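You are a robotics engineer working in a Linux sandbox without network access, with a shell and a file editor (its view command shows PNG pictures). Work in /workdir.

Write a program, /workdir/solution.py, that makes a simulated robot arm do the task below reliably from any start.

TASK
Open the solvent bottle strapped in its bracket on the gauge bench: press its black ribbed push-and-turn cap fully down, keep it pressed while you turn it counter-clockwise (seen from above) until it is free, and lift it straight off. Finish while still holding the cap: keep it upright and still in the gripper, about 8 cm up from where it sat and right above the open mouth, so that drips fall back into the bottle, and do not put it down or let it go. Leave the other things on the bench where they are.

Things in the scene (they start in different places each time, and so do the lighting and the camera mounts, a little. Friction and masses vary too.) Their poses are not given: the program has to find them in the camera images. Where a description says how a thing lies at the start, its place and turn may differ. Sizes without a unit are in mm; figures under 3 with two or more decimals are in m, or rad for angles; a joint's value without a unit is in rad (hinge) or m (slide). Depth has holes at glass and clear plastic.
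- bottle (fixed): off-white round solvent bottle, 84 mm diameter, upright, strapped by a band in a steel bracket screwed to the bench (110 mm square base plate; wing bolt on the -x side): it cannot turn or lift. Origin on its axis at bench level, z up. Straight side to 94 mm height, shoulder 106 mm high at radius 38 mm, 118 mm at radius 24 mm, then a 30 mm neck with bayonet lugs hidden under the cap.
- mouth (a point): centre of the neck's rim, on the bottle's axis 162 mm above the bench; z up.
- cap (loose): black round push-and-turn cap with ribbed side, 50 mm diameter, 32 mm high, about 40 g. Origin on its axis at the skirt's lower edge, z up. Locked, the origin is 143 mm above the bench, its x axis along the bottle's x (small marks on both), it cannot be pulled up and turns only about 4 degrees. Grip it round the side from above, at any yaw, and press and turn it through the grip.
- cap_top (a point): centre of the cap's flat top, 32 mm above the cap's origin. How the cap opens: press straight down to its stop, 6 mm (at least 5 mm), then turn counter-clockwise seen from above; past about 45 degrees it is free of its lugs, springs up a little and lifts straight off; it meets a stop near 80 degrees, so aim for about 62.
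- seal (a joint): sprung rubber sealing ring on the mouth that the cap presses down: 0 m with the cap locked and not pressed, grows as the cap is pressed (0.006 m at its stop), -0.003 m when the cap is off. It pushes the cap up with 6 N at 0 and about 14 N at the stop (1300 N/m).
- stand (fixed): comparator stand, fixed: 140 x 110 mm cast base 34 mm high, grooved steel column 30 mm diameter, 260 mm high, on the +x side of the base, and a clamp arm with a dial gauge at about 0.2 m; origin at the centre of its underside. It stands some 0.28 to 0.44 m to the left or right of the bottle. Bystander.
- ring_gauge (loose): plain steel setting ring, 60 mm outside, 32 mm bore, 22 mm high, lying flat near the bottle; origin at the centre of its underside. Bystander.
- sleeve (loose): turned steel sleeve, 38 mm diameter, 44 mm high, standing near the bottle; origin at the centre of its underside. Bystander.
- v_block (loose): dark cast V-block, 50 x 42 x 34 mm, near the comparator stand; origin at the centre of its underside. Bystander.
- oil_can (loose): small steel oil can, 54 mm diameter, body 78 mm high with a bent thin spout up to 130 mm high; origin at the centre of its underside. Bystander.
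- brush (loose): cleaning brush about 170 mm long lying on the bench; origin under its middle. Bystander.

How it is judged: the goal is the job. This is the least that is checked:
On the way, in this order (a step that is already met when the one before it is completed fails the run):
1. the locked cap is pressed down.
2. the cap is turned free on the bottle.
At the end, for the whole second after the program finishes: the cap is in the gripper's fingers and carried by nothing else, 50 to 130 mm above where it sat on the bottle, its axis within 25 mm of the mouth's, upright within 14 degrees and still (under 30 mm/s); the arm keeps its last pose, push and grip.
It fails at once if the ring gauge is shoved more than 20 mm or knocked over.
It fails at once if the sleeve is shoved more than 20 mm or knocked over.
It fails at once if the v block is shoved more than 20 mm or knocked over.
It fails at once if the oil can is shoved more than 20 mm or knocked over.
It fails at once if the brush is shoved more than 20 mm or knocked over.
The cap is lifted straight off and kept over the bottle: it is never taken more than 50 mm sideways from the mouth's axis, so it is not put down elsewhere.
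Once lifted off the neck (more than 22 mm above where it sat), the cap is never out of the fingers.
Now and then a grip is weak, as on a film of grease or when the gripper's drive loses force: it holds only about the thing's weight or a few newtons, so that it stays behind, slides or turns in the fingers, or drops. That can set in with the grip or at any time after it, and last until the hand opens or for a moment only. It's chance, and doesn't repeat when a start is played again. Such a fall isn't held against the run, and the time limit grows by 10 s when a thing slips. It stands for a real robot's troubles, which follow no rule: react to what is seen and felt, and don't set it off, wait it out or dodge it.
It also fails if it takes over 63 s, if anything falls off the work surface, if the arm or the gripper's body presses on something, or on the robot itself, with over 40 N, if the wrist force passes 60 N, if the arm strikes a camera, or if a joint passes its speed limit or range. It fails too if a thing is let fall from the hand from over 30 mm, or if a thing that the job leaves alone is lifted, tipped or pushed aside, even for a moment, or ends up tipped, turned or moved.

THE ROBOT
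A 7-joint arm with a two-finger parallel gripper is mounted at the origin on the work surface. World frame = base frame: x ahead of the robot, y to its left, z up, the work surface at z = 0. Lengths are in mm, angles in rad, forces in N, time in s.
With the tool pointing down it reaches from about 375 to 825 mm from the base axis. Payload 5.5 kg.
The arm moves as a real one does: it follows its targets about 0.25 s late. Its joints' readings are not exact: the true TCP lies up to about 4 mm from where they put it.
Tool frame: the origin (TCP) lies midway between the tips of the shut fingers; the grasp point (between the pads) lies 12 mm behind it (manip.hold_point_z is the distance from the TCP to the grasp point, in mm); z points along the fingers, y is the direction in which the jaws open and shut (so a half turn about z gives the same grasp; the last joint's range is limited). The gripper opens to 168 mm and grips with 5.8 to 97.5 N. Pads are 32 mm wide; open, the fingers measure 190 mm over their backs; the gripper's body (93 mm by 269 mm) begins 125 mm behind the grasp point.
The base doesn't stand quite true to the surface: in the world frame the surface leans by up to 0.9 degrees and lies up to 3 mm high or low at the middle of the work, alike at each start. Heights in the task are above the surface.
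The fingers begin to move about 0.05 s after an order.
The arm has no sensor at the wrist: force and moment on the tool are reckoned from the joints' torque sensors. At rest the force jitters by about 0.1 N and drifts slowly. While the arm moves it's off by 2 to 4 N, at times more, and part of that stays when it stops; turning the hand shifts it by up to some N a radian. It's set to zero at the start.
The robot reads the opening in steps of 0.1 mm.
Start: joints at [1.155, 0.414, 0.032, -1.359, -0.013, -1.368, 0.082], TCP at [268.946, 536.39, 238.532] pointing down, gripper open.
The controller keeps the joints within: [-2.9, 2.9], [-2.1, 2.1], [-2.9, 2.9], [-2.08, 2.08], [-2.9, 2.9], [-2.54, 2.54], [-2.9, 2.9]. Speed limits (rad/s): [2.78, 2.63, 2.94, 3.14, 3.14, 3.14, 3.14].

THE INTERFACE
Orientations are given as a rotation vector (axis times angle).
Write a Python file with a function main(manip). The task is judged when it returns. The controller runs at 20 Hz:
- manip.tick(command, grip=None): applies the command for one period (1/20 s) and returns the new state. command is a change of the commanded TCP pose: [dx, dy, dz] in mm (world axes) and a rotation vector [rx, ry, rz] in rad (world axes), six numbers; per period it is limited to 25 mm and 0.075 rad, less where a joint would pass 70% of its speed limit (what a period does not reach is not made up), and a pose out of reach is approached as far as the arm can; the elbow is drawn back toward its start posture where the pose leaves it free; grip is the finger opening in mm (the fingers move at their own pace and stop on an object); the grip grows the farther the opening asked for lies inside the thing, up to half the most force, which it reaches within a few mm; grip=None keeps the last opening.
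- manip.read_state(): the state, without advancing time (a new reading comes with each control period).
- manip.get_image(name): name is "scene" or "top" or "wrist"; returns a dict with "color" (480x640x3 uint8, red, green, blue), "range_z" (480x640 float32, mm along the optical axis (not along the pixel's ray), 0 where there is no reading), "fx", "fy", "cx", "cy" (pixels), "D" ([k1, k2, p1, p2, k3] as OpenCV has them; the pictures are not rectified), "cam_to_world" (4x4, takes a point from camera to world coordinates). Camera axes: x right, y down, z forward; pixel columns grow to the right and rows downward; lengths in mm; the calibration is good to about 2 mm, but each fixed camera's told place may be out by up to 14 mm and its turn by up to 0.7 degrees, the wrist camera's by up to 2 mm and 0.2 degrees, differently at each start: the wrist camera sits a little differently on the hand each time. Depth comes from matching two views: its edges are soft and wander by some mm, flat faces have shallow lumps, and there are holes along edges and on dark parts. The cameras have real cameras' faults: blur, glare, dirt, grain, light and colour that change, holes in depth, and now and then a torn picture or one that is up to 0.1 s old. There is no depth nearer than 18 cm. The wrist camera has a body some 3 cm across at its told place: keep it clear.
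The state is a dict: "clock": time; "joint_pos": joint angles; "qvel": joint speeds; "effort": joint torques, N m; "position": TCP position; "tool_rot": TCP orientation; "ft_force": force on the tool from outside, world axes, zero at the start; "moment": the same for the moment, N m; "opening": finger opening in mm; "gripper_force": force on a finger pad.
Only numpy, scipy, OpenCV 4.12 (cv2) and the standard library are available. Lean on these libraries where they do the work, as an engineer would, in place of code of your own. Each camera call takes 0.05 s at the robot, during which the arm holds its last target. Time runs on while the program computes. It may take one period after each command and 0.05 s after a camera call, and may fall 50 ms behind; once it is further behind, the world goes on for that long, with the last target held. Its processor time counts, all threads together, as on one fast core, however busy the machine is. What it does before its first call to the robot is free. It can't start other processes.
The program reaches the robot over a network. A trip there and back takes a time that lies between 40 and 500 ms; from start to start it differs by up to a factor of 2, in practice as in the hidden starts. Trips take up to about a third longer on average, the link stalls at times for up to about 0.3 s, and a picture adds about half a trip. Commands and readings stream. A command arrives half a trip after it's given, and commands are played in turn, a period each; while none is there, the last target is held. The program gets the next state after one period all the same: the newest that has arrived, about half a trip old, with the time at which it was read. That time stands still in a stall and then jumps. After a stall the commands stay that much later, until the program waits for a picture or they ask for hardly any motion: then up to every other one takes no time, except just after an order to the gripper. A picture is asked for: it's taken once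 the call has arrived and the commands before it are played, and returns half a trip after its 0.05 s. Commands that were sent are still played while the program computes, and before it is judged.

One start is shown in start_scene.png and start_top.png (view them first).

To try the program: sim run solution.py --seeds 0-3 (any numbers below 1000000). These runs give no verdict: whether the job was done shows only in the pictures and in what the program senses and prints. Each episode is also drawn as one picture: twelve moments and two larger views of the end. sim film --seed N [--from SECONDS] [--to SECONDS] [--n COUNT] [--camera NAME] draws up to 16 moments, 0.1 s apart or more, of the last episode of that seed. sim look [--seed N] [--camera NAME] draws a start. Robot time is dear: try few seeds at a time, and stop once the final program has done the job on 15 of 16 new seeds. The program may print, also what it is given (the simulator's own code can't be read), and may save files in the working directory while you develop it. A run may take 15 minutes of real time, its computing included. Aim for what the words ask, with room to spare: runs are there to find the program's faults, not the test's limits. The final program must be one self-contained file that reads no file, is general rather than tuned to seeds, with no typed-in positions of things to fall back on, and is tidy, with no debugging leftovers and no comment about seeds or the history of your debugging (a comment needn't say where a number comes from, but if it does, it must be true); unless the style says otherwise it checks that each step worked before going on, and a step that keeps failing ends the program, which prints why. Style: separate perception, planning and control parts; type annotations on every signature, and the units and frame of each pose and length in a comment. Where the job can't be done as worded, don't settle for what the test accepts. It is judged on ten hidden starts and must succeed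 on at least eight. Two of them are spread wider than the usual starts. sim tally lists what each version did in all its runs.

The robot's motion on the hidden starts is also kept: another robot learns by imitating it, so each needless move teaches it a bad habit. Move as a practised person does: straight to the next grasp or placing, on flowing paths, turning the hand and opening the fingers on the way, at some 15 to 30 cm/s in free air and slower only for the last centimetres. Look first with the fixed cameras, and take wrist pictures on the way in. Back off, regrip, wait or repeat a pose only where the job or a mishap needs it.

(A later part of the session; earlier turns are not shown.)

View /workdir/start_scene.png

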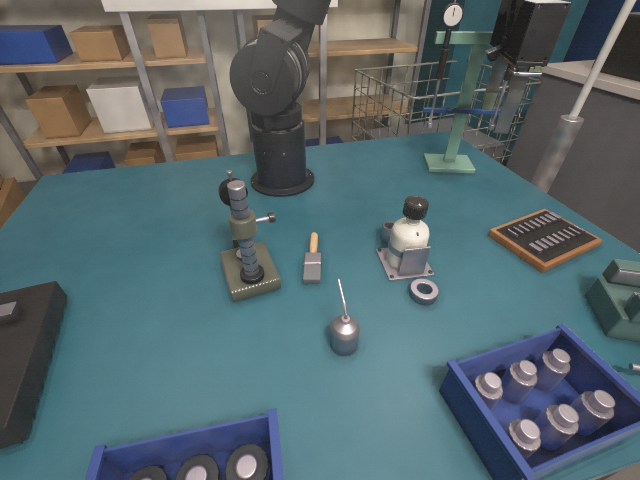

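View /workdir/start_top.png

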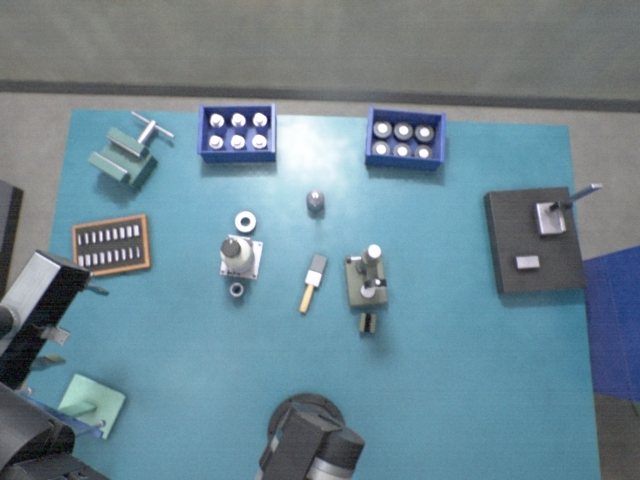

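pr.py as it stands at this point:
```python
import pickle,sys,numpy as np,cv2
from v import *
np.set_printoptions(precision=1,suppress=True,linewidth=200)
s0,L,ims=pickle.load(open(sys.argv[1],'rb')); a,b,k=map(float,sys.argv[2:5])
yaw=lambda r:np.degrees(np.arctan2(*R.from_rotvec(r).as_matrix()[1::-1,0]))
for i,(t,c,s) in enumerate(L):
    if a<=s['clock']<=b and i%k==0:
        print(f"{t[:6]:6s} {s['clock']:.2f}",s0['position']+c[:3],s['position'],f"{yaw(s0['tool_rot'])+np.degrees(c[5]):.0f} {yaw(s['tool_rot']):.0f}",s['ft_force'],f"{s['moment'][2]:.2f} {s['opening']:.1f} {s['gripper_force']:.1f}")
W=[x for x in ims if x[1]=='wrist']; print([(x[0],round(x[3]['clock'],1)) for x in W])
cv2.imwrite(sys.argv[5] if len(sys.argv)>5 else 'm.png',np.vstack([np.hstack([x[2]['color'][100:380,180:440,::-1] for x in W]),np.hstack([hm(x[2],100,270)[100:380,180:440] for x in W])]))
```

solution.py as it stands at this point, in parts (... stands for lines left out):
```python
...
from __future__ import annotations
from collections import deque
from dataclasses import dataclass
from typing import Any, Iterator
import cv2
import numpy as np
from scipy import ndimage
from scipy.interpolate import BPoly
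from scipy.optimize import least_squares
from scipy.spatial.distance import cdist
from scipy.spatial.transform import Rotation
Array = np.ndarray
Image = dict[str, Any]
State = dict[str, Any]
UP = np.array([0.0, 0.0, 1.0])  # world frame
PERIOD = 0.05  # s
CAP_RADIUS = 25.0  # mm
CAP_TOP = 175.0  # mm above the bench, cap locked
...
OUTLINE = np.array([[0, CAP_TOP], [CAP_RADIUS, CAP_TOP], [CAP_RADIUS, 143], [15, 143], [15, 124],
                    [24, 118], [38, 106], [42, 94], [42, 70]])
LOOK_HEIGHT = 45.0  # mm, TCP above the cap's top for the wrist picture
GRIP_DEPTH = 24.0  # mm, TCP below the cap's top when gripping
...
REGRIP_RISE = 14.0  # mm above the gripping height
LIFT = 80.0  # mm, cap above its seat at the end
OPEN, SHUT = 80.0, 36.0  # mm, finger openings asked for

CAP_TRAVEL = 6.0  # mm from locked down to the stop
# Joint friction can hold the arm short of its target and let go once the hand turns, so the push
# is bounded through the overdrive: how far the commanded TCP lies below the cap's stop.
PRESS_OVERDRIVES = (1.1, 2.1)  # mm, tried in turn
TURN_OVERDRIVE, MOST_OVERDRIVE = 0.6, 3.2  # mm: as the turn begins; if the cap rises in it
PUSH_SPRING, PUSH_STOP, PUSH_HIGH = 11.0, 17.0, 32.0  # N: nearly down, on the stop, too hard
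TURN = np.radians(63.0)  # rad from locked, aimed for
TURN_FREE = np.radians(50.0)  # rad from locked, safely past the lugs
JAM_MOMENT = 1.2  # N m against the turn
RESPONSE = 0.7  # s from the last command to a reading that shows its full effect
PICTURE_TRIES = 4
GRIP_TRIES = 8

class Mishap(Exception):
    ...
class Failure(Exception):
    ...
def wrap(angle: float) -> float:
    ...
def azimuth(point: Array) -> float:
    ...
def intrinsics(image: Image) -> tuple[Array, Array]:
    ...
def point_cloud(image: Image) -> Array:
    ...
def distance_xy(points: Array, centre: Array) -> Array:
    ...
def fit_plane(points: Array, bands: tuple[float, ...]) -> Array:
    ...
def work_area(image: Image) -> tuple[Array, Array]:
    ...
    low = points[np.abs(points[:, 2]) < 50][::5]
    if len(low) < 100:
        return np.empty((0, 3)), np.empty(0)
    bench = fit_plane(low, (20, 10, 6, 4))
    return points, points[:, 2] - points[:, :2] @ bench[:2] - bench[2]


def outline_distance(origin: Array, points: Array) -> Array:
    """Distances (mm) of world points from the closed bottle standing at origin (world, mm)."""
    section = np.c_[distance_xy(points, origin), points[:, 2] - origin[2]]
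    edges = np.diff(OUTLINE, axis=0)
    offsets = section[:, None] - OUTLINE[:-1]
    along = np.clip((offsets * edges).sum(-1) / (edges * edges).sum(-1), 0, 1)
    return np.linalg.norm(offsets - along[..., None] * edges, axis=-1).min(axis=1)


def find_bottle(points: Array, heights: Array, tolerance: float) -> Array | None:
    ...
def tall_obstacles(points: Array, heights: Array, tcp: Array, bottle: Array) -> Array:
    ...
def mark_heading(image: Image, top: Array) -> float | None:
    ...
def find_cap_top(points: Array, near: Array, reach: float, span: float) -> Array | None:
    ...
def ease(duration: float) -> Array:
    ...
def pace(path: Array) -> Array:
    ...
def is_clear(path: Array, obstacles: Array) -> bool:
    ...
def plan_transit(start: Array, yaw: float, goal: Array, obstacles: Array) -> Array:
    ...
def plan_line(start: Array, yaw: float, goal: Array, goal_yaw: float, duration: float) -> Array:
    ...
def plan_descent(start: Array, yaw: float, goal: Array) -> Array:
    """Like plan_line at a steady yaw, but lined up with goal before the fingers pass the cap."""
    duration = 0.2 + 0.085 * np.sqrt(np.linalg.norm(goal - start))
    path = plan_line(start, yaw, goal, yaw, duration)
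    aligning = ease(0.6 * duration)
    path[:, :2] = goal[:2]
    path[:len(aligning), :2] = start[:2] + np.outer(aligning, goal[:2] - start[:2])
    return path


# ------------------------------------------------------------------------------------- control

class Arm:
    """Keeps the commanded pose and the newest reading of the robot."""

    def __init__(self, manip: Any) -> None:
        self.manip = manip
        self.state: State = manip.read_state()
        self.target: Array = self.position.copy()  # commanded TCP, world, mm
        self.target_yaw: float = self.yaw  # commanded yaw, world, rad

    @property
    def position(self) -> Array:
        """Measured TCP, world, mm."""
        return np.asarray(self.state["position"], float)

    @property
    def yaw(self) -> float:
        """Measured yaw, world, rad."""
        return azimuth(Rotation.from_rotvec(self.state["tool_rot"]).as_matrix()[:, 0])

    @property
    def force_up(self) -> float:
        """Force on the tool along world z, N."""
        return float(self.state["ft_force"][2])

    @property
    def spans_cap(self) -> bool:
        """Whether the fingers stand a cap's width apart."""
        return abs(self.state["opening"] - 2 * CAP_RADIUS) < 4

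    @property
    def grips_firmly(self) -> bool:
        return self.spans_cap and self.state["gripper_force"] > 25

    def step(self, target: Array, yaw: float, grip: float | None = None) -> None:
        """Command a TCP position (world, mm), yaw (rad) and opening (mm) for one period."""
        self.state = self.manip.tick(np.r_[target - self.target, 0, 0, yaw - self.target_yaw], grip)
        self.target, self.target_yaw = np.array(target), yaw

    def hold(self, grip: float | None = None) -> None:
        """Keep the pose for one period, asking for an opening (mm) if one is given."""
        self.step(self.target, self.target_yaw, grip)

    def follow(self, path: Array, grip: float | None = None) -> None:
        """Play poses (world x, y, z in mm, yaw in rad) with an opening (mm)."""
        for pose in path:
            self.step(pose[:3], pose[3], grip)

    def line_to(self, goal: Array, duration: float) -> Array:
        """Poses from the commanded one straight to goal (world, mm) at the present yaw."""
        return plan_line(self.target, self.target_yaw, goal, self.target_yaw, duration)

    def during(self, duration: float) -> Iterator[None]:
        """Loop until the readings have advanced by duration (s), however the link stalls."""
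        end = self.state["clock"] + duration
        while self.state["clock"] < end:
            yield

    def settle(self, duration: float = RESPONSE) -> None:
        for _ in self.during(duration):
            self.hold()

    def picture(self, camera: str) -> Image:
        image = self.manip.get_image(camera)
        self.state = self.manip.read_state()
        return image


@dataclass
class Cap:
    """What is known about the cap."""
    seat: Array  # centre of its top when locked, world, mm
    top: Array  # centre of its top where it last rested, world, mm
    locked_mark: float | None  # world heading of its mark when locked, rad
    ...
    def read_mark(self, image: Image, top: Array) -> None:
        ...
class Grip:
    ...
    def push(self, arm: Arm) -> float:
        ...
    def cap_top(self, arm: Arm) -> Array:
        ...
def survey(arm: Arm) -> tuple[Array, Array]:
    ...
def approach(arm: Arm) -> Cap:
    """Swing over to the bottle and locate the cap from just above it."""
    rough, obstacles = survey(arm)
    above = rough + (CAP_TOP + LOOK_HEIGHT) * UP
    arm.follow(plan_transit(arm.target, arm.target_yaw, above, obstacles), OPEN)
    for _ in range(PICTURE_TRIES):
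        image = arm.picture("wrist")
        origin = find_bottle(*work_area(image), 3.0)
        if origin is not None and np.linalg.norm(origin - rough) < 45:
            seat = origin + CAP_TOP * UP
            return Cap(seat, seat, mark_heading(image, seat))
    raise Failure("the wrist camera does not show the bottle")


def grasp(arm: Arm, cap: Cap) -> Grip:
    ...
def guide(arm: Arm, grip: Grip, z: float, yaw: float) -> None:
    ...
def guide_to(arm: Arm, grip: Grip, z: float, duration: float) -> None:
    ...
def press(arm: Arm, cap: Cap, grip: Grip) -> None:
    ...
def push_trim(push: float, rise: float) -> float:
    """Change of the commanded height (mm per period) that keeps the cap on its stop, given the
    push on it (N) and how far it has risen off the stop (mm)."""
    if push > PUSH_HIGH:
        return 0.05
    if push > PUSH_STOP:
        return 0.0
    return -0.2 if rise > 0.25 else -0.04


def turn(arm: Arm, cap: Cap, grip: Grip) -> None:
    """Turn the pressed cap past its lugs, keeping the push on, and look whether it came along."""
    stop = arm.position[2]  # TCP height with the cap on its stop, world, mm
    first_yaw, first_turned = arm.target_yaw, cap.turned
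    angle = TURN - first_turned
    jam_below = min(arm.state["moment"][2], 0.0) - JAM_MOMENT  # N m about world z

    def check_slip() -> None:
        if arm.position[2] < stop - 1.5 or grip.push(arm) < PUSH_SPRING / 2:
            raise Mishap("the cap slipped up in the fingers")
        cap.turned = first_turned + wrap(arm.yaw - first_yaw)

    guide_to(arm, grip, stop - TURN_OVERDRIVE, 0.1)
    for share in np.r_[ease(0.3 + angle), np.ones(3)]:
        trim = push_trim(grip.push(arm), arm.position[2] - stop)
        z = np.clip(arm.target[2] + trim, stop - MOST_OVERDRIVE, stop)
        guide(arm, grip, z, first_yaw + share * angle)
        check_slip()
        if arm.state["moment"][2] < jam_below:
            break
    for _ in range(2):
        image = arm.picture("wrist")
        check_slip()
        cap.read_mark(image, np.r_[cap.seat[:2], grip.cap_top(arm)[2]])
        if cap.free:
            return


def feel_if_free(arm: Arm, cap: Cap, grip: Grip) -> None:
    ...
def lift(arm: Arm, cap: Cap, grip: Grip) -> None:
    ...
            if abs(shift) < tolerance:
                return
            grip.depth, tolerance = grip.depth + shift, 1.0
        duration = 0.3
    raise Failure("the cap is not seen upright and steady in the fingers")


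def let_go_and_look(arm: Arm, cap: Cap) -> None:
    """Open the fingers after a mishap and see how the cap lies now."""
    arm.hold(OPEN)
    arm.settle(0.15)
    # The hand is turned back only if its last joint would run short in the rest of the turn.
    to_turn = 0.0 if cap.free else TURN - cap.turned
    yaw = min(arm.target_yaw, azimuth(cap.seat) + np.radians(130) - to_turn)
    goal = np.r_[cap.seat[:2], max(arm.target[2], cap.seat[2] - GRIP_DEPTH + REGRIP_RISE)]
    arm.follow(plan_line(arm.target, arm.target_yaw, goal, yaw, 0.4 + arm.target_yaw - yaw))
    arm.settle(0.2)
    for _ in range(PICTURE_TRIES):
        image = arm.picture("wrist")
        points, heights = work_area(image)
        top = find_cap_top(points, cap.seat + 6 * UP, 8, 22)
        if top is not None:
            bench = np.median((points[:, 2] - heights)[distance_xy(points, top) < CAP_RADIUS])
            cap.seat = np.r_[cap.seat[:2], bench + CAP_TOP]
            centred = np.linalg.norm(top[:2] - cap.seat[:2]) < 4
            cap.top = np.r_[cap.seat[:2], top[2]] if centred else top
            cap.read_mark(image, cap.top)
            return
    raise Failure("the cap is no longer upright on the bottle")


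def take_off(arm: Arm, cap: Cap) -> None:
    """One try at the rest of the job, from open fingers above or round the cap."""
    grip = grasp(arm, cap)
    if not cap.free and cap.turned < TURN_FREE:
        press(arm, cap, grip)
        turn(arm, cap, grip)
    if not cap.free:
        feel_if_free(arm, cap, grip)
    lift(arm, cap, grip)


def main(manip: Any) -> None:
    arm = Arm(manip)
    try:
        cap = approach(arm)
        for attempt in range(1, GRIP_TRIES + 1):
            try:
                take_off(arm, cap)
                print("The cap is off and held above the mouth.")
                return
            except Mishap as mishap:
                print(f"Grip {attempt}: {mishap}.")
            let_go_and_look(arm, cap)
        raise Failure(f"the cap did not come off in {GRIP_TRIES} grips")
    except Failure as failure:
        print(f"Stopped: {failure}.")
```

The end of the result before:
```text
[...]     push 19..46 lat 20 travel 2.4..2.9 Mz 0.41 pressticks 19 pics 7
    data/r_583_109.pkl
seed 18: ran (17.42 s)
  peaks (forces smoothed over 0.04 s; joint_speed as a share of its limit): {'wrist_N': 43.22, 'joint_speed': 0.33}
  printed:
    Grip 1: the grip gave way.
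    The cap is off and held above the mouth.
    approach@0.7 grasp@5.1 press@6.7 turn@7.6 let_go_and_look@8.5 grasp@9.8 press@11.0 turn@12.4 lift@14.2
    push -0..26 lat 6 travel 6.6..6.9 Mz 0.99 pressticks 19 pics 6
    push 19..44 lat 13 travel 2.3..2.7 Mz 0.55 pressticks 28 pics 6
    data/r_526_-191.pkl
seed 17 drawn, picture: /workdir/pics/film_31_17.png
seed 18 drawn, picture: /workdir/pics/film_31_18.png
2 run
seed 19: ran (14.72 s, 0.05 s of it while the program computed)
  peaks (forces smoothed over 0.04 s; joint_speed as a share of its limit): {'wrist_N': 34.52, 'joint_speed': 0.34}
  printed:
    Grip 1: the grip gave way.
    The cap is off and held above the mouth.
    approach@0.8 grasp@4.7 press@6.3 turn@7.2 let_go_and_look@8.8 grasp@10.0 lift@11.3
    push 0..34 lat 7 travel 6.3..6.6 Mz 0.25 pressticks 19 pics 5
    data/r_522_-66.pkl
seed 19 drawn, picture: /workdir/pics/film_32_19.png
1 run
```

```bash
cd /workdir; python3 pr.py data/r_569_-178.pkl 8.9 12.9 2 a.png; python3 pr.py data/r_481_-87.pkl 9.1 18 2 b.png;  python3 pr.py data/r_583_109.pkl 7.7 15.8 2 c.png
```

View /workdir/b.png

```text
grasp  8.98 [ 568.2 -185.7  152.2] [ 568.6 -185.5  157.9] -18 -18 [5.3 4.  1.5] -0.81 80.0 0.0
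grasp  9.06 [ 568.2 -185.7  152.2] [ 568.4 -185.5  155.7] -18 -18 [5.3 3.9 1.1] -0.78 80.0 0.0
grasp  9.18 [ 568.2 -185.7  152.2] [ 568.3 -185.4  153.8] -18 -18 [4.6 3.3 1.2] -0.66 72.6 0.0
grasp  9.29 [ 568.2 -185.7  152.2] [ 568.4 -185.5  153.2] -18 -18 [4.3 2.9 0.9] -0.61 51.0 0.1
press  9.38 [ 568.2 -185.7  152.1] [ 568.4 -185.5  153. ] -18 -18 [3.5 3.9 6.1] -0.63 49.6 48.8
press  9.47 [ 568.3 -185.6  150.8] [ 568.4 -185.5  152.7] -18 -18 [3.5 3.8 6.7] -0.63 49.6 48.8
press  9.58 [ 568.3 -185.6  148.8] [ 568.4 -185.5  152.5] -18 -18 [3.8 3.6 7.4] -0.62 49.6 48.8
press  9.68 [ 568.3 -185.6  146.8] [ 568.4 -185.5  152.2] -18 -18 [4.2 3.7 8.6] -0.64 49.6 48.8
press  9.78 [ 568.3 -185.6  145.5] [ 568.4 -185.5  151.7] -18 -18 [3.6 3.7 9.3] -0.65 49.6 48.8
press  9.88 [ 568.3 -185.6  145.3] [ 568.4 -185.5  150.9] -18 -18 [ 3.2  4.6 10.7] -0.75 49.6 48.8
press  9.98 [ 568.3 -185.5  145.3] [ 568.4 -185.5  150. ] -18 -18 [ 2.3  4.  12. ] -0.64 49.6 48.8
press  10.07 [ 568.4 -185.5  145.3] [ 568.4 -185.5  149. ] -18 -18 [ 1.7  4.9 12.3] -0.74 49.6 48.8
press  10.18 [ 568.4 -185.5  145.3] [ 568.4 -185.5  147.9] -18 -18 [ 1.1  5.  13.1] -0.72 49.6 48.8
press  10.27 [ 568.4 -185.5  145.3] [ 568.4 -185.5  147.4] -18 -18 [ 1.3  5.2 14.1] -0.75 49.6 48.8
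press  10.38 [ 568.4 -185.5  145.3] [ 568.4 -185.5  147.1] -18 -18 [ 0.8  5.5 16.3] -0.75 49.6 48.8
press  10.47 [ 568.4 -185.5  145.3] [ 568.4 -185.6  147. ] -18 -18 [-1.   6.5 20.9] -0.74 49.6 48.8
press  10.57 [ 568.4 -185.5  145.3] [ 568.4 -185.6  146.9] -18 -18 [-2.2  7.2 26.1] -0.71 49.6 48.8
turn   10.68 [ 568.4 -185.6  146.3] [ 568.4 -185.6  146.8] -18 -18 [-3.7  8.  30.9] -0.69 49.6 48.8
turn   10.78 [ 568.4 -185.6  146.3] [ 568.5 -185.6  146.8] -17 -18 [-5.   8.9 34.3] -0.72 49.6 48.8
turn   10.88 [ 568.4 -185.6  146.4] [ 568.5 -185.6  146.7] -14 -18 [-6.7 10.1 38.3] -0.75 49.6 48.8
turn   10.97 [ 568.4 -185.6  146.5] [ 568.5 -185.6  146.6] -10 -18 [-9.3 11.4 40.8] -0.80 49.6 48.8
turn   11.08 [ 568.5 -185.6  146.6] [ 568.6 -185.6  146.5] -6 -17 [-12.5  13.5  48.6] -0.84 49.6 48.8
turn   11.17 [ 568.5 -185.6  146.7] [ 568.6 -185.6  146.4] 0 -17 [-14.5  13.3  51.3] -0.95 49.6 48.8
turn   11.29 [ 568.6 -185.6  146.8] [ 568.9 -185.8  146.6] 6 -14 [-6.1 11.8 42.4] -1.12 49.6 48.8
turn   11.38 [ 568.7 -185.7  146.9] [ 569.2 -185.8  146.7] 13 -12 [-0.5  7.5 36.9] -0.78 49.6 48.8
turn   11.48 [ 568.8 -185.7  146.9] [ 569.3 -185.7  146.7] 20 -7 [ 1.8  7.4 34.2] -0.86 49.6 48.8
turn   11.58 [ 569.  -185.7  146.9] [ 569.4 -185.5  146.7] 26 -2 [ 2.   8.2 33.9] -0.87 49.6 48.8
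turn   11.62 [ 569.1 -185.6  146.9] [ 569.5 -185.4  146.7] 32 -0 [ 1.7  7.2 33. ] -0.67 49.6 48.8
turn   11.78 [ 569.2 -185.5  146.9] [ 569.5 -185.2  146.7] 38 9 [ 1.   7.7 31.4] -0.50 49.6 48.8
turn   11.88 [ 569.3 -185.4  146.9] [ 569.4 -185.   146.7] 42 15 [-0.2  8.4 32. ] -0.53 49.6 48.8
turn   11.98 [ 569.3 -185.3  146.9] [ 569.4 -185.   146.7] 45 22 [-1.4  8.2 31.8] -0.47 49.6 48.8
turn   12.08 [ 569.3 -185.2  146.9] [ 569.3 -184.9  146.7] 47 28 [-2.   7.5 31.4] -0.32 49.6 48.8
turn   12.17 [ 569.3 -185.1  146.9] [ 569.3 -184.9  146.7] 47 33 [-2.6  7.8 33.1] -0.37 49.6 48.8
turn   12.28 [ 569.3 -185.1  146.9] [ 569.3 -184.9  146.7] 47 39 [-2.6  6.6 31.9] -0.22 49.6 48.8
lift   12.72 [ 569.3 -185.1  148.6] [ 569.2 -184.9  146.7] 47 47 [-3.1  4.8 29.9] -0.14 49.6 48.8
lift   12.80 [ 569.3 -185.1  153.2] [ 569.2 -184.9  146.7] 47 47 [-2.7  6.4 30.6] -0.18 49.6 48.8
[('approach', 4.7), ('let_go_and_look', 8.2), ('turn', 12.6), ('lift', 14.6)]
grasp  9.10 [485.9 -95.6 152.5] [486.1 -95.3 153.6] -10 -10 [0.  0.9 1.1] -0.03 64.9 0.0
grasp  9.22 [485.9 -95.6 152.5] [486.1 -95.4 153.2] -10 -10 [-0.3  1.7  6.2] -0.03 49.5 48.8
press  9.30 [486.  -95.5 151.8] [486.1 -95.4 153. ] -10 -10 [-1.1  1.3  7.1] 0.03 49.5 48.8
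press  9.40 [486.  -95.5 150.2] [486.1 -95.4 152.7] -10 -10 [-1.1  1.4  7. ] 0.03 49.5 48.8
press  9.51 [486.  -95.4 148.3] [486.1 -95.4 152.5] -10 -10 [-0.8  1.4  7.9] 0.03 49.5 48.8
press  9.62 [486.  -95.4 146.8] [486.1 -95.4 152.3] -10 -10 [-1.2  1.5  8.3] 0.05 49.5 48.8
press  9.69 [486.1 -95.4 146.1] [486.1 -95.4 152. ] -10 -10 [-1.8  1.5  8.8] 0.08 49.5 48.8
press  9.82 [486.1 -95.4 146.1] [486.1 -95.4 151.2] -10 -10 [-2.4  1.5  8.8] 0.08 49.5 48.8
press  9.91 [486.1 -95.4 146.1] [486.1 -95.4 150.4] -10 -10 [-3.4  1.6  9.3] 0.10 49.5 48.8
press  10.00 [486.1 -95.4 146.1] [486.1 -95.4 149.5] -10 -10 [-4.   2.9 11.3] 0.09 49.5 48.8
press  10.10 [486.1 -95.4 146.1] [486.1 -95.4 148.7] -10 -10 [-3.   2.1 12.2] -0.01 49.5 48.8
press  10.22 [486.1 -95.4 146.1] [486.1 -95.4 148. ] -10 -10 [-3.8  1.2 13.2] 0.04 49.5 48.8
press  10.27 [486.1 -95.4 146.1] [486.1 -95.4 147.8] -10 -10 [-3.7  1.4 13.9] 0.02 49.5 48.8
press  10.42 [486.1 -95.4 146.1] [486.1 -95.4 147.5] -10 -10 [-4.1  0.8 13.7] 0.06 49.5 48.8
press  10.52 [486.1 -95.4 145.4] [486.1 -95.4 147.3] -10 -10 [-4.1  0.9 14. ] 0.06 49.5 48.8
press  10.62 [486.1 -95.4 145.1] [486.1 -95.4 147.2] -10 -10 [-4.4  1.4 17. ] 0.06 49.5 48.8
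turn   10.71 [486.1 -95.4 145.8] [486.1 -95.4 147.1] -10 -10 [-6.1  2.1 20.9] 0.06 49.5 48.8
turn   10.79 [486.1 -95.4 146.5] [486.1 -95.4 147. ] -10 -10 [-7.3  3.1 24.6] 0.08 49.5 48.8
turn   10.92 [486.1 -95.4 146.5] [486.1 -95.4 146.9] -8 -10 [-6.7  3.9 31.8] 0.03 49.5 48.8
turn   11.00 [486.1 -95.4 146.6] [486.1 -95.4 146.9] -5 -10 [-7.2  4.3 35.3] 0.02 49.5 48.8
turn   11.12 [486.1 -95.4 146.7] [486.2 -95.4 146.8] -0 -10 [-10.5   5.4  38.1] 0.03 49.5 48.8
turn   11.21 [486.1 -95.4 146.8] [486.2 -95.4 146.7] 5 -10 [-14.2   6.9  41.7] 0.00 49.5 48.8
turn   11.31 [486.2 -95.4 146.9] [486.3 -95.4 146.6] 12 -9 [-17.1   7.8  49.8] -0.37 49.5 48.8
turn   11.42 [486.2 -95.4 147. ] [486.5 -95.5 146.7] 18 -7 [-10.8   6.6  41.8] -0.34 49.5 48.8
turn   11.52 [486.3 -95.5 147.1] [486.7 -95.6 146.8] 25 -3 [-6.3  3.7 35.9] -0.11 49.5 48.8
turn   11.59 [486.4 -95.5 147.1] [486.8 -95.6 146.9] 32 0 [-2.4  3.7 32.4] -0.25 49.5 48.8
turn   11.72 [486.6 -95.5 147.1] [487.  -95.6 146.9] 38 7 [-2.6  2.5 30. ] -0.24 49.5 48.8
turn   11.81 [486.7 -95.5 147.1] [487.1 -95.6 146.9] 43 12 [-2.2  2.  28.3] -0.15 49.5 48.8
turn   11.92 [486.8 -95.5 147.1] [487.1 -95.5 146.9] 47 19 [-2.3  2.6 25.7] -0.20 49.5 48.8
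turn   12.00 [486.9 -95.5 147.1] [487.  -95.4 146.9] 50 24 [-2.8  2.4 26.7] -0.20 49.5 48.8
turn   12.12 [486.9 -95.5 147.1] [487.  -95.4 146.9] 51 32 [-3.6  3.7 27.8] -0.29 49.5 48.8
turn   12.21 [486.9 -95.5 147.1] [486.9 -95.4 146.9] 51 37 [-5.3  3.2 27.3] -0.22 49.5 48.8
lift   12.72 [486.9 -95.5 147.6] [486.9 -95.5 146.9] 51 50 [-6.8  2.4 28.6] -0.20 49.5 48.8
lift   12.82 [486.9 -95.5 150.8] [487.  -95.5 146.9] 51 50 [-7.1  3.2 29.2] -0.34 49.5 48.8
lift   12.90 [486.9 -95.5 156.8] [487.  -95.5 146.9] 51 50 [-7.2  3.6 29.2] -0.40 49.5 48.8
lift   13.02 [486.9 -95.5 164.8] [487.  -95.5 146.7] 51 50 [-2.3  3.3  4.9] -0.07 49.6 48.7
lift   13.08 [486.9 -95.5 174.4] [487.  -95.5 146.7] 51 50 [-2.3  3.6  4.6] -0.13 49.6 48.7
lift   13.22 [486.9 -95.5 184.8] [486.7 -96.1 147.5] 51 51 [1.2 3.2 2.4] -0.11 49.6 48.7
lift   13.32 [486.9 -95.5 195.5] [485.6 -96.3 152. ] 51 51 [-1.6  0.4 -2. ] -0.01 49.6 48.7
lift   13.41 [486.9 -95.5 206. ] [486.2 -96.  159. ] 51 51 [-1.2  0.5 -3. ] -0.01 49.6 48.7
lift   13.52 [486.9 -95.5 215.5] [487.2 -95.6 168.7] 51 51 [-0.5  0.2 -2.5] -0.01 49.6 48.7
lift   13.62 [486.9 -95.5 223.6] [487.4 -95.3 178.2] 51 51 [-0.3  0.2 -2.4] 0.00 49.6 48.7
lift   13.72 [486.9 -95.5 229.5] [487.5 -95.3 188.2] 51 51 [ 0.  -0.3 -2.4] 0.03 49.6 48.7
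lift   13.80 [486.9 -95.5 232.8] [487.6 -95.3 196.7] 51 51 [-1.2  1.  -2.8] -0.07 49.6 48.7
lift   13.91 [486.9 -95.5 233.2] [487.6 -95.3 207.3] 51 51 [ 0.2  0.2 -1.8] -0.03 49.6 48.7
lift   14.00 [486.9 -95.5 233.2] [487.6 -95.3 215.4] 51 51 [ 0.6  0.6 -2. ] -0.07 49.6 48.7
lift   14.12 [486.9 -95.5 233.2] [487.6 -95.3 223.8] 51 51 [-0.1  1.  -1.9] -0.08 49.6 48.7
lift   14.62 [486.9 -95.5 232.7] [487.  -95.2 233.4] 51 51 [ 0.3  0.4 -3.1] -0.06 49.6 48.7
lift   14.71 [486.9 -95.5 229.9] [487.  -95.2 233.6] 51 51 [ 0.1  0.1 -2.5] -0.01 49.6 48.7
lift   14.80 [486.9 -95.5 227.1] [487.  -95.2 233.7] 51 51 [ 0.2  0.1 -3. ] -0.01 49.6 48.7
lift   14.88 [486.9 -95.5 226.6] [487.1 -95.2 233.7] 51 51 [ 0.3  0.  -2.7] -0.02 49.6 48.7
lift   15.02 [486.9 -95.5 226.6] [486.9 -95.2 233.7] 51 51 [ 0.1 -0.1 -2.5] -0.00 49.6 48.7
lift   15.09 [486.9 -95.5 226.6] [486.8 -95.2 233.8] 51 51 [ 0.4 -0.3 -2.2] 0.01 49.6 48.7
lift   15.61 [486.9 -95.5 226.4] [487.1 -95.2 227.5] 51 51 [-0.2  0.4  0.6] -0.02 49.6 48.7
lift   15.72 [486.9 -95.5 225.6] [487.1 -95.2 227.3] 51 51 [-0.2 -0.1  0.5] 0.02 49.6 48.7
lift   15.82 [486.9 -95.5 224.7] [487.1 -95.2 227.3] 51 51 [-0.4  0.1  0.7] 0.01 49.6 48.7
lift   15.89 [486.9 -95.5 224.5] [487.1 -95.2 227.2] 51 51 [-0.6  0.2  0.6] -0.01 49.6 48.7
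lift   16.02 [486.9 -95.5 224.5] [487.2 -95.2 226.9] 51 51 [-0.5  0.7  0.6] -0.04 49.6 48.7
lift   16.07 [486.9 -95.5 224.5] [487.2 -95.3 226.7] 51 51 [-0.6  0.8  0.4] -0.05 49.6 48.7
lift   16.07 [486.9 -95.5 224.5] [487.2 -95.3 226.7] 51 51 [-0.6  0.8  0.4] -0.05 49.6 48.7
lift   16.32 [486.9 -95.5 224.5] [487.  -95.2 225.3] 51 51 [ 0.2 -0.3  0.2] 0.02 49.6 48.7
[('approach', 4.5), ('let_go_and_look', 8.0), ('turn', 12.7), ('lift', 14.6), ('lift', 15.6), ('lift', 16.9)]
grasp  7.78 [591.3 103.9 152.6] [591.5 104.1 153.3] 10 10 [ 1.9 -0.8  3. ] 0.39 51.0 0.0
press  7.89 [591.4 103.9 152.4] [591.5 104.  153.1] 10 10 [ 1.3 -0.   8.9] 0.35 49.5 48.8
press  7.98 [591.4 103.9 151.2] [591.5 104.  152.9] 10 10 [ 1.  -0.4  9.4] 0.38 49.5 48.8
press  8.09 [591.4 103.9 149.4] [591.5 104.  152.6] 10 10 [ 1.7 -0.3  9.6] 0.43 49.5 48.8
press  8.18 [591.5 104.  147.5] [591.5 104.  152.4] 10 10 [ 2.  -0.5 10.3] 0.50 49.5 48.8
press  8.29 [591.5 104.  146.3] [591.5 104.  151.9] 10 10 [ 1.6 -0.8 10.6] 0.54 49.5 48.8
press  8.38 [591.5 104.  146.1] [591.5 104.  151.4] 10 10 [ 1. -1. 11.] 0.51 49.5 48.8
press  8.47 [591.5 104.  146.1] [591.5 104.  150.7] 10 10 [-0.4 -0.2 12.1] 0.38 49.5 48.8
press  8.58 [591.5 104.  146.1] [591.5 104.  149.6] 10 10 [-1.  -0.6 12.8] 0.40 49.5 48.8
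press  8.67 [591.5 104.  146.1] [591.5 104.  148.9] 10 10 [-1.6 -0.2 13.5] 0.33 49.5 48.8
press  8.78 [591.5 104.  146.1] [591.5 104.  148.3] 10 10 [-1.4 -0.1 13.9] 0.47 49.5 48.8
press  8.85 [591.5 104.  146.1] [591.5 104.  148.1] 10 10 [-1.2 -0.1 13.9] 0.52 49.5 48.8
press  8.97 [591.5 104.  146.1] [591.5 104.  147.8] 10 10 [-1.3 -0.3 13.8] 0.51 49.5 48.8
press  9.09 [591.5 104.  145.9] [591.5 104.  147.6] 10 10 [-1.1 -0.5 14.6] 0.57 49.5 48.8
press  9.18 [591.5 104.  145.1] [591.5 104.  147.4] 10 10 [-1.  -0.2 15.1] 0.54 49.5 48.8
press  9.28 [591.5 104.  145.1] [591.5 104.  147.3] 10 10 [-1.4  0.4 15.5] 0.52 49.5 48.8
press  9.38 [591.5 104.  145.1] [591.5 104.  147.1] 10 10 [-2.2  0.3 18.7] 0.51 49.5 48.8
turn   9.48 [591.5 104.  145.8] [591.5 104.  147.1] 10 10 [-3.2  0.8 24. ] 0.46 49.5 48.8
turn   9.58 [591.5 104.  146.5] [591.6 104.  147. ] 11 10 [-4.8  1.  29.5] 0.43 49.5 48.8
turn   9.68 [591.5 104.  146.5] [591.6 104.  146.9] 12 10 [-5.9  1.  34.8] 0.42 49.5 48.8
turn   9.77 [591.6 104.  146.6] [591.6 104.  146.8] 16 10 [-6.7  1.1 37.6] 0.43 49.5 48.8
turn   9.88 [591.6 104.  146.7] [591.6 104.  146.7] 20 10 [-9.9  0.5 40.5] 0.42 49.5 48.8
turn   9.97 [591.6 104.  146.8] [591.7 104.  146.7] 26 11 [-14.2   0.5  43.9] 0.35 49.5 48.8
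turn   10.08 [591.6 104.  146.9] [591.7 104.  146.6] 32 11 [-17.3   0.4  50.3] 0.06 49.5 48.8
turn   10.18 [591.7 104.  147. ] [592.  104.1 146.7] 39 13 [-10.    1.4  41.4] -0.03 49.5 48.8
turn   10.27 [591.8 104.  147.1] [592.2 104.2 146.8] 45 16 [-4.4  2.1 37.4] 0.05 49.5 48.8
let_go 10.38 [591.8 104.  147.1] [591.9 104.4 145.6] 49 21 [ 1.9 -1.   1.2] 0.35 52.2 0.0
let_go 10.48 [591.8 104.  147.1] [590.5 104.  144.1] 49 26 [ 2.  -0.5  1.3] 0.38 52.9 0.0
let_go 10.58 [591.8 104.  147.1] [590.7 104.3 144. ] 49 32 [ 4.1  1.1 -4.6] 0.06 49.8 48.6
let_go 10.68 [591.8 104.  150.1] [590.5 104.1 143.9] 49 38 [0.6 0.1 1.8] 0.20 52.2 0.0
let_go 10.78 [591.6 104.  156.8] [590.9 104.3 144.5] 49 43 [1.5 0.6 0.8] 0.28 70.0 0.0
let_go 10.88 [591.4 103.9 163.5] [591.2 104.2 144.8] 49 46 [ 0.8 -0.9  0.9] 0.02 78.6 0.0
let_go 10.95 [591.3 103.9 166.5] [591.2 104.  144.9] 49 47 [0.9 0.6 1. ] 0.23 79.7 0.0
let_go 11.07 [591.3 103.9 166.5] [591.6 104.1 145.9] 49 48 [1.2 1.3 0.2] 0.29 80.0 0.0
let_go 11.18 [591.3 103.9 166.5] [591.  103.8 149.3] 49 48 [ 0.2  0.5 -1.1] 0.16 80.0 0.0
grasp  11.69 [591.3 103.9 164.9] [591.6 104.1 166.6] 49 49 [ 1.2 -0.1 -0.9] 0.15 80.0 0.0
grasp  11.79 [591.3 103.9 161.1] [591.5 104.2 166.9] 49 49 [ 1.7 -0.7 -0.4] 0.19 80.0 0.0
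grasp  11.90 [591.3 103.9 156.3] [591.5 104.1 167. ] 49 49 [ 2.  -0.6 -0.6] 0.23 80.0 0.0
grasp  11.98 [591.3 103.9 151.8] [591.5 104.1 167. ] 49 49 [ 2.  -0.7 -0.1] 0.25 80.0 0.0
grasp  12.09 [591.3 103.9 149. ] [591.2 103.9 167.1] 49 49 [ 1.6 -0.3  0.5] 0.26 80.0 0.0
grasp  12.18 [591.3 103.9 148.6] [592.8 104.2 166.2] 49 49 [0.9 0.  1.9] 0.10 80.0 0.0
grasp  12.28 [591.3 103.9 148.6] [592.9 104.3 161.8] 49 49 [1.9 0.7 2.1] 0.32 80.0 0.0
grasp  12.36 [591.3 103.9 148.6] [591.9 104.2 157. ] 49 49 [0.8 0.6 1.3] 0.22 80.0 0.0
grasp  12.49 [591.3 103.9 148.6] [591.2 104.1 151.7] 49 49 [1.1 1.  0.8] 0.31 80.0 0.0
grasp  12.58 [591.3 103.9 148.6] [591.3 104.1 150.3] 49 49 [1.2 0.4 2.1] 0.22 80.0 0.0
grasp  12.66 [591.3 103.9 148.6] [591.5 104.1 149.9] 49 49 [ 0.7 -0.1  2.3] 0.10 79.7 0.0
grasp  12.78 [591.3 103.9 148.6] [591.6 104.1 149.6] 49 49 [ 0.5 -0.2  2. ] 0.02 59.7 0.0
press  12.88 [591.4 103.9 148.5] [591.5 104.1 149.4] 49 49 [0.7 1.3 8.3] 0.11 49.6 48.8
press  13.00 [591.4 104.  148.1] [591.5 104.1 149.4] 49 49 [ 2.1  0.9 11.9] 0.10 49.6 48.8
press  13.09 [591.4 104.  147.4] [591.5 104.1 149.3] 49 49 [ 3.3  1.3 12.1] 0.11 49.6 48.8
press  13.19 [591.4 104.  146.8] [591.5 104.1 149.2] 49 49 [ 4.4  1.3 12.5] 0.07 49.6 48.8
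press  13.29 [591.4 104.  146.4] [591.4 104.1 148.9] 49 49 [ 5.2  1.1 12.9] 0.07 49.6 48.8
press  13.38 [591.4 104.1 146.3] [591.4 104.1 148.6] 49 49 [ 5.4  0.7 13.1] 0.05 49.6 48.8
press  13.48 [591.4 104.1 146.3] [591.4 104.1 148.2] 49 49 [ 4.7  0.9 14.3] 0.04 49.6 48.8
press  13.59 [591.4 104.1 146.3] [591.4 104.1 147.7] 49 49 [ 3.7  1.1 14.2] -0.01 49.6 48.8
press  13.70 [591.4 104.1 146.3] [591.4 104.1 147.3] 49 49 [ 4.   1.2 15.9] 0.07 49.6 48.8
press  13.79 [591.4 104.1 146.3] [591.4 104.1 147.2] 49 49 [ 3.9  1.8 21.6] 0.04 49.6 48.8
turn   13.89 [591.4 104.1 146.6] [591.4 104.1 147.2] 49 49 [ 4.1  1.7 21.7] 0.01 49.6 48.8
turn   13.99 [591.4 104.1 146.6] [591.4 104.1 147.2] 50 49 [ 3.7  1.8 21.7] -0.00 49.6 48.8
turn   14.09 [591.4 104.1 146.6] [591.5 104.1 147.2] 53 49 [ 3.1  1.7 22.1] 0.01 49.6 48.8
turn   14.18 [591.4 104.1 146.6] [591.5 104.1 147.2] 57 49 [ 2.8  1.5 21.7] 0.02 49.6 48.8
turn   14.28 [591.5 104.1 146.6] [591.5 104.1 147.2] 63 49 [ 2.4  1.9 21.5] -0.06 49.6 48.8
turn   14.38 [591.5 104.1 146.6] [591.4 104.1 147.2] 69 50 [ 2.2  3.3 22.7] 0.17 49.6 48.7
turn   14.49 [591.4 104.1 146.6] [591.5 104.3 147.1] 75 52 [-4.7 -2.1 27.5] 0.03 49.6 48.7
turn   14.58 [591.5 104.2 146.7] [592.  104.7 146.8] 81 55 [-12.9  -3.1  47.1] -0.21 49.6 48.8
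turn   14.66 [591.6 104.3 146.8] [592.  104.9 146.7] 86 59 [-15.2  -1.9  48.2] -0.38 49.6 48.8
turn   14.79 [591.7 104.5 146.9] [591.6 105.2 146.8] 89 66 [-14.9  -1.8  44.7] -0.31 49.6 48.8
turn   14.79 [591.7 104.7 147. ] [591.6 105.2 146.8] 91 66 [-14.9  -1.8  44.7] -0.31 49.6 48.8
turn   14.99 [591.6 104.9 147.1] [591.2 105.4 146.7] 92 77 [-17.5  -2.1  47. ] -0.38 49.6 48.8
turn   15.09 [591.5 105.  147.2] [591.  105.6 146.7] 92 82 [-18.7  -2.3  47.9] -0.35 49.6 48.8
lift   15.65 [591.5 105.  148.9] [590.5 105.7 146.7] 92 91 [-19.7  -2.7  45.1] -0.36 49.6 48.8
lift   15.75 [591.5 105.  153.6] [590.5 105.7 146.7] 92 91 [-20.1  -3.   44.9] -0.48 49.6 48.8
[('approach', 3.6), ('let_go_and_look', 6.6), ('let_go_and_look', 11.6), ('turn', 15.5), ('lift', 17.4)]
```

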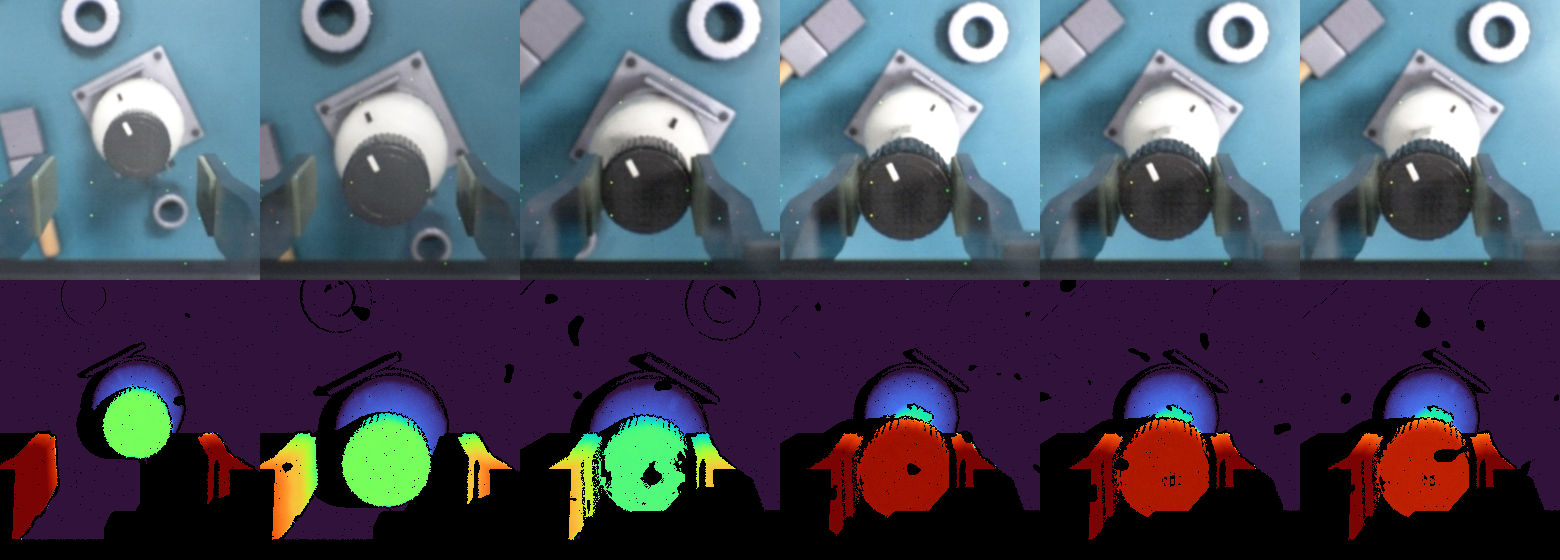

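```bash
cd /workdir; python3 - <<'E'
s=open('solution.py').read()
def rep(a,b):
    global s
    assert s.count(a)==1,a
    s=s.replace(a,b)
rep('''TURN_OVERDRIVE, MOST_OVERDRIVE = 0.6, 3.2  # mm: as the turn begins; if the cap rises in it
PUSH_SPRING, PUSH_STOP, PUSH_HIGH = 11.0, 17.0, 32.0  # N: nearly down, on the stop, too hard
''','''TURN_OVERDRIVE = 0.35  # mm as the turn begins
REGRIP_OVERDRIVE = -0.4  # mm, the same after a regrip, when the joints have stuck harder
OVERDRIVE_RANGE = (-1.5, 3.2)  # mm, what the push control may ask for during the turn
PUSH_SPRING, PUSH_STOP, PUSH_HIGH = 11.0, 17.0, 30.0  # N: nearly down, on the stop, too hard
''')
rep('''        return 0.05
''','''        return min(0.02 + 0.005 * (push - PUSH_HIGH), 0.1)
''')
rep('''def turn(arm: Arm, cap: Cap, grip: Grip) -> None:
    """Turn the pressed cap past its lugs, keeping the push on, and look whether it came along."""''','''def turn(arm: Arm, cap: Cap, grip: Grip, overdrive: float) -> None:
    """Turn the pressed cap past its lugs, keeping the push on, and look whether it came along.
    The turn begins with the given overdrive (mm)."""''')
rep('''    guide_to(arm, grip, stop - TURN_OVERDRIVE, 0.1)''','''    guide_to(arm, grip, stop - overdrive, 0.1)''')
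rep('''        z = np.clip(arm.target[2] + trim, stop - MOST_OVERDRIVE, stop)
        guide(arm, grip, z, first_yaw + share * angle)''','''        overdrive = np.clip(overdrive - trim, *OVERDRIVE_RANGE)
        guide(arm, grip, stop - overdrive, first_yaw + share * angle)''')
rep("def take_off(arm: Arm, cap: Cap) -> None","def take_off(arm: Arm, cap: Cap, regrip: bool) -> None")
rep("        turn(arm, cap, grip)\n","        turn(arm, cap, grip, REGRIP_OVERDRIVE if regrip else TURN_OVERDRIVE)\n")
rep("take_off(arm, cap)\n","take_off(arm, cap, regrip=attempt > 1)\n")
# seat height carried over through the bench
rep('''def outline_distance''','''def bench_level(points: Array, heights: Array, place: Array) -> float:
    """World height (mm) of the bench under a place (world, mm), from a work_area."""
    return float(np.median((points[:, 2] - heights)[distance_xy(points, place) < 60]))


def outline_distance''')
rep('''    locked_mark: float | None  # world''','''    seat_height: float  # mm, seat above the bench as the wrist camera measures it
    locked_mark: float | None  # world''')
rep('''        origin = find_bottle(*work_area(image), 3.0)
''','''        view = work_area(image)
        origin = find_bottle(*view, 3.0)
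''')
rep("Cap(seat, seat, mark_heading(image, seat))","Cap(seat, seat, seat[2] - bench_level(*view, seat), mark_heading(image, seat))")
rep('''            bench = np.median((points[:, 2] - heights)[distance_xy(points, top) < CAP_RADIUS])
            cap.seat = np.r_[cap.seat[:2], bench + CAP_TOP]
''','''            cap.seat = np.r_[cap.seat[:2], bench_level(points, heights, top) + cap.seat_height]
''')
a=s.index('def lift('); b=s.index('def let_go')
s=s[:a]+'''def raise_cap(arm: Arm, cap: Cap, grip: Grip, duration: float) -> None:
    """Move the held cap straight up to its final height."""
    for pose in arm.line_to(np.r_[arm.target[:2], cap.seat[2] + LIFT - grip.depth], duration):
        arm.step(pose[:3], pose[3])
        on_neck = pose[2] + grip.depth < cap.seat[2] + 15
        if not arm.spans_cap or (on_neck and not arm.grips_firmly):
            raise Mishap("the grip gave way in the lift")
    arm.settle(0.3)


def lift(arm: Arm, cap: Cap, grip: Grip) -> None:
    """Lift the cap off and see that it stays put in the fingers."""
    raise_cap(arm, cap, grip, 1.2)
    tolerance = 2.5  # mm by which the cap may differ from its known place in the fingers
    for _ in range(3 * PICTURE_TRIES):
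        points = point_cloud(arm.picture("wrist"))
        if not arm.spans_cap:
            raise Mishap("the cap left the fingers")
        top = find_cap_top(points, arm.position + GRIP_DEPTH * UP, 0, GRIP_DEPTH)
        if top is None:
            continue
        shift = top[2] - grip.cap_top(arm)[2]
        if abs(shift) < tolerance:
            return
        grip.depth, tolerance = grip.depth + shift, 0.7
        if abs(top[2] - cap.seat[2] - LIFT) > 10:
            raise_cap(arm, cap, grip, 0.5)
    raise Failure("the cap is not seen upright and steady in the fingers")


'''+s[b:]
open('solution.py','w').write(s)
E
python3 mk.py press,8,4,53; sim run dev.py --seeds 13-14; python3 mk.py turn,12,4,53; sim run dev.py --seeds 17-18
```

```text
seed 13: ran (16.37 s, 0.06 s of it while the program computed)
  peaks (forces smoothed over 0.04 s; joint_speed as a share of its limit): {'wrist_N': 43.78, 'joint_speed': 0.34}
  printed:
    Grip 1: the grip gave way.
    The cap is off and held above the mouth.
    approach@0.6 grasp@4.7 press@6.3 let_go_and_look@7.0 grasp@8.2 press@9.4 turn@11.0 lift@13.1
    push 17..40 lat 19 travel 6.3..6.6 Mz 0.91 pressticks 33 pics 6
    data/r_569_-178.pkl
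seed 14: ran (16.27 s, 0.07 s of it while the program computed)
  peaks (forces smoothed over 0.04 s; joint_speed as a share of its limit): {'wrist_N': 44.26, 'joint_speed': 0.34}
  printed:
    Grip 1: the grip gave way.
    The cap is off and held above the mouth.
    approach@0.8 grasp@4.5 press@6.1 let_go_and_look@6.8 grasp@8.1 press@9.3 turn@10.9 lift@13.0
    push 13..42 lat 18 travel 6.3..6.7 Mz 0.28 pressticks 34 pics 6
    data/r_481_-87.pkl
seed 13 drawn, picture: /workdir/pics/film_34_13.png
seed 14 drawn, picture: /workdir/pics/film_34_14.png
2 run
seed 17: ran (15.67 s, 0.07 s of it while the program computed)
  peaks (forces smoothed over 0.04 s; joint_speed as a share of its limit): {'wrist_N': 38.33, 'joint_speed': 0.33}
  printed:
    Grip 1: the grip gave way.
    The cap is off and held above the mouth.
    approach@0.7 grasp@3.7 press@5.2 turn@6.2 let_go_and_look@7.1 grasp@8.4 press@9.7 turn@10.8 lift@12.5
    push 24..31 lat 8 travel 6.7..6.8 Mz -0.06 pressticks 18 pics 6
    push 14..34 lat 14 travel 2.2..2.6 Mz 0.46 pressticks 23 pics 6
    data/r_583_109.pkl
seed 18: ran (17.76 s, 0.06 s of it while the program computed)
  peaks (forces smoothed over 0.04 s; joint_speed as a share of its limit): {'wrist_N': 33.11, 'joint_speed': 0.33}
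  printed:
    Grip 1: the grip gave way.
    The cap is off and held above the mouth.
    approach@0.8 grasp@5.1 press@6.7 turn@7.6 let_go_and_look@8.5 grasp@9.8 press@11.0 turn@12.7 lift@14.4
    push 0..24 lat 5 travel 6.6..7.0 Mz 0.98 pressticks 19 pics 6
    push 21..32 lat 12 travel 2.3..2.5 Mz 0.53 pressticks 33 pics 6
    data/r_526_-191.pkl
seed 17 drawn, picture: /workdir/pics/film_36_17.png
seed 18 drawn, picture: /workdir/pics/film_36_18.png
2 run
```

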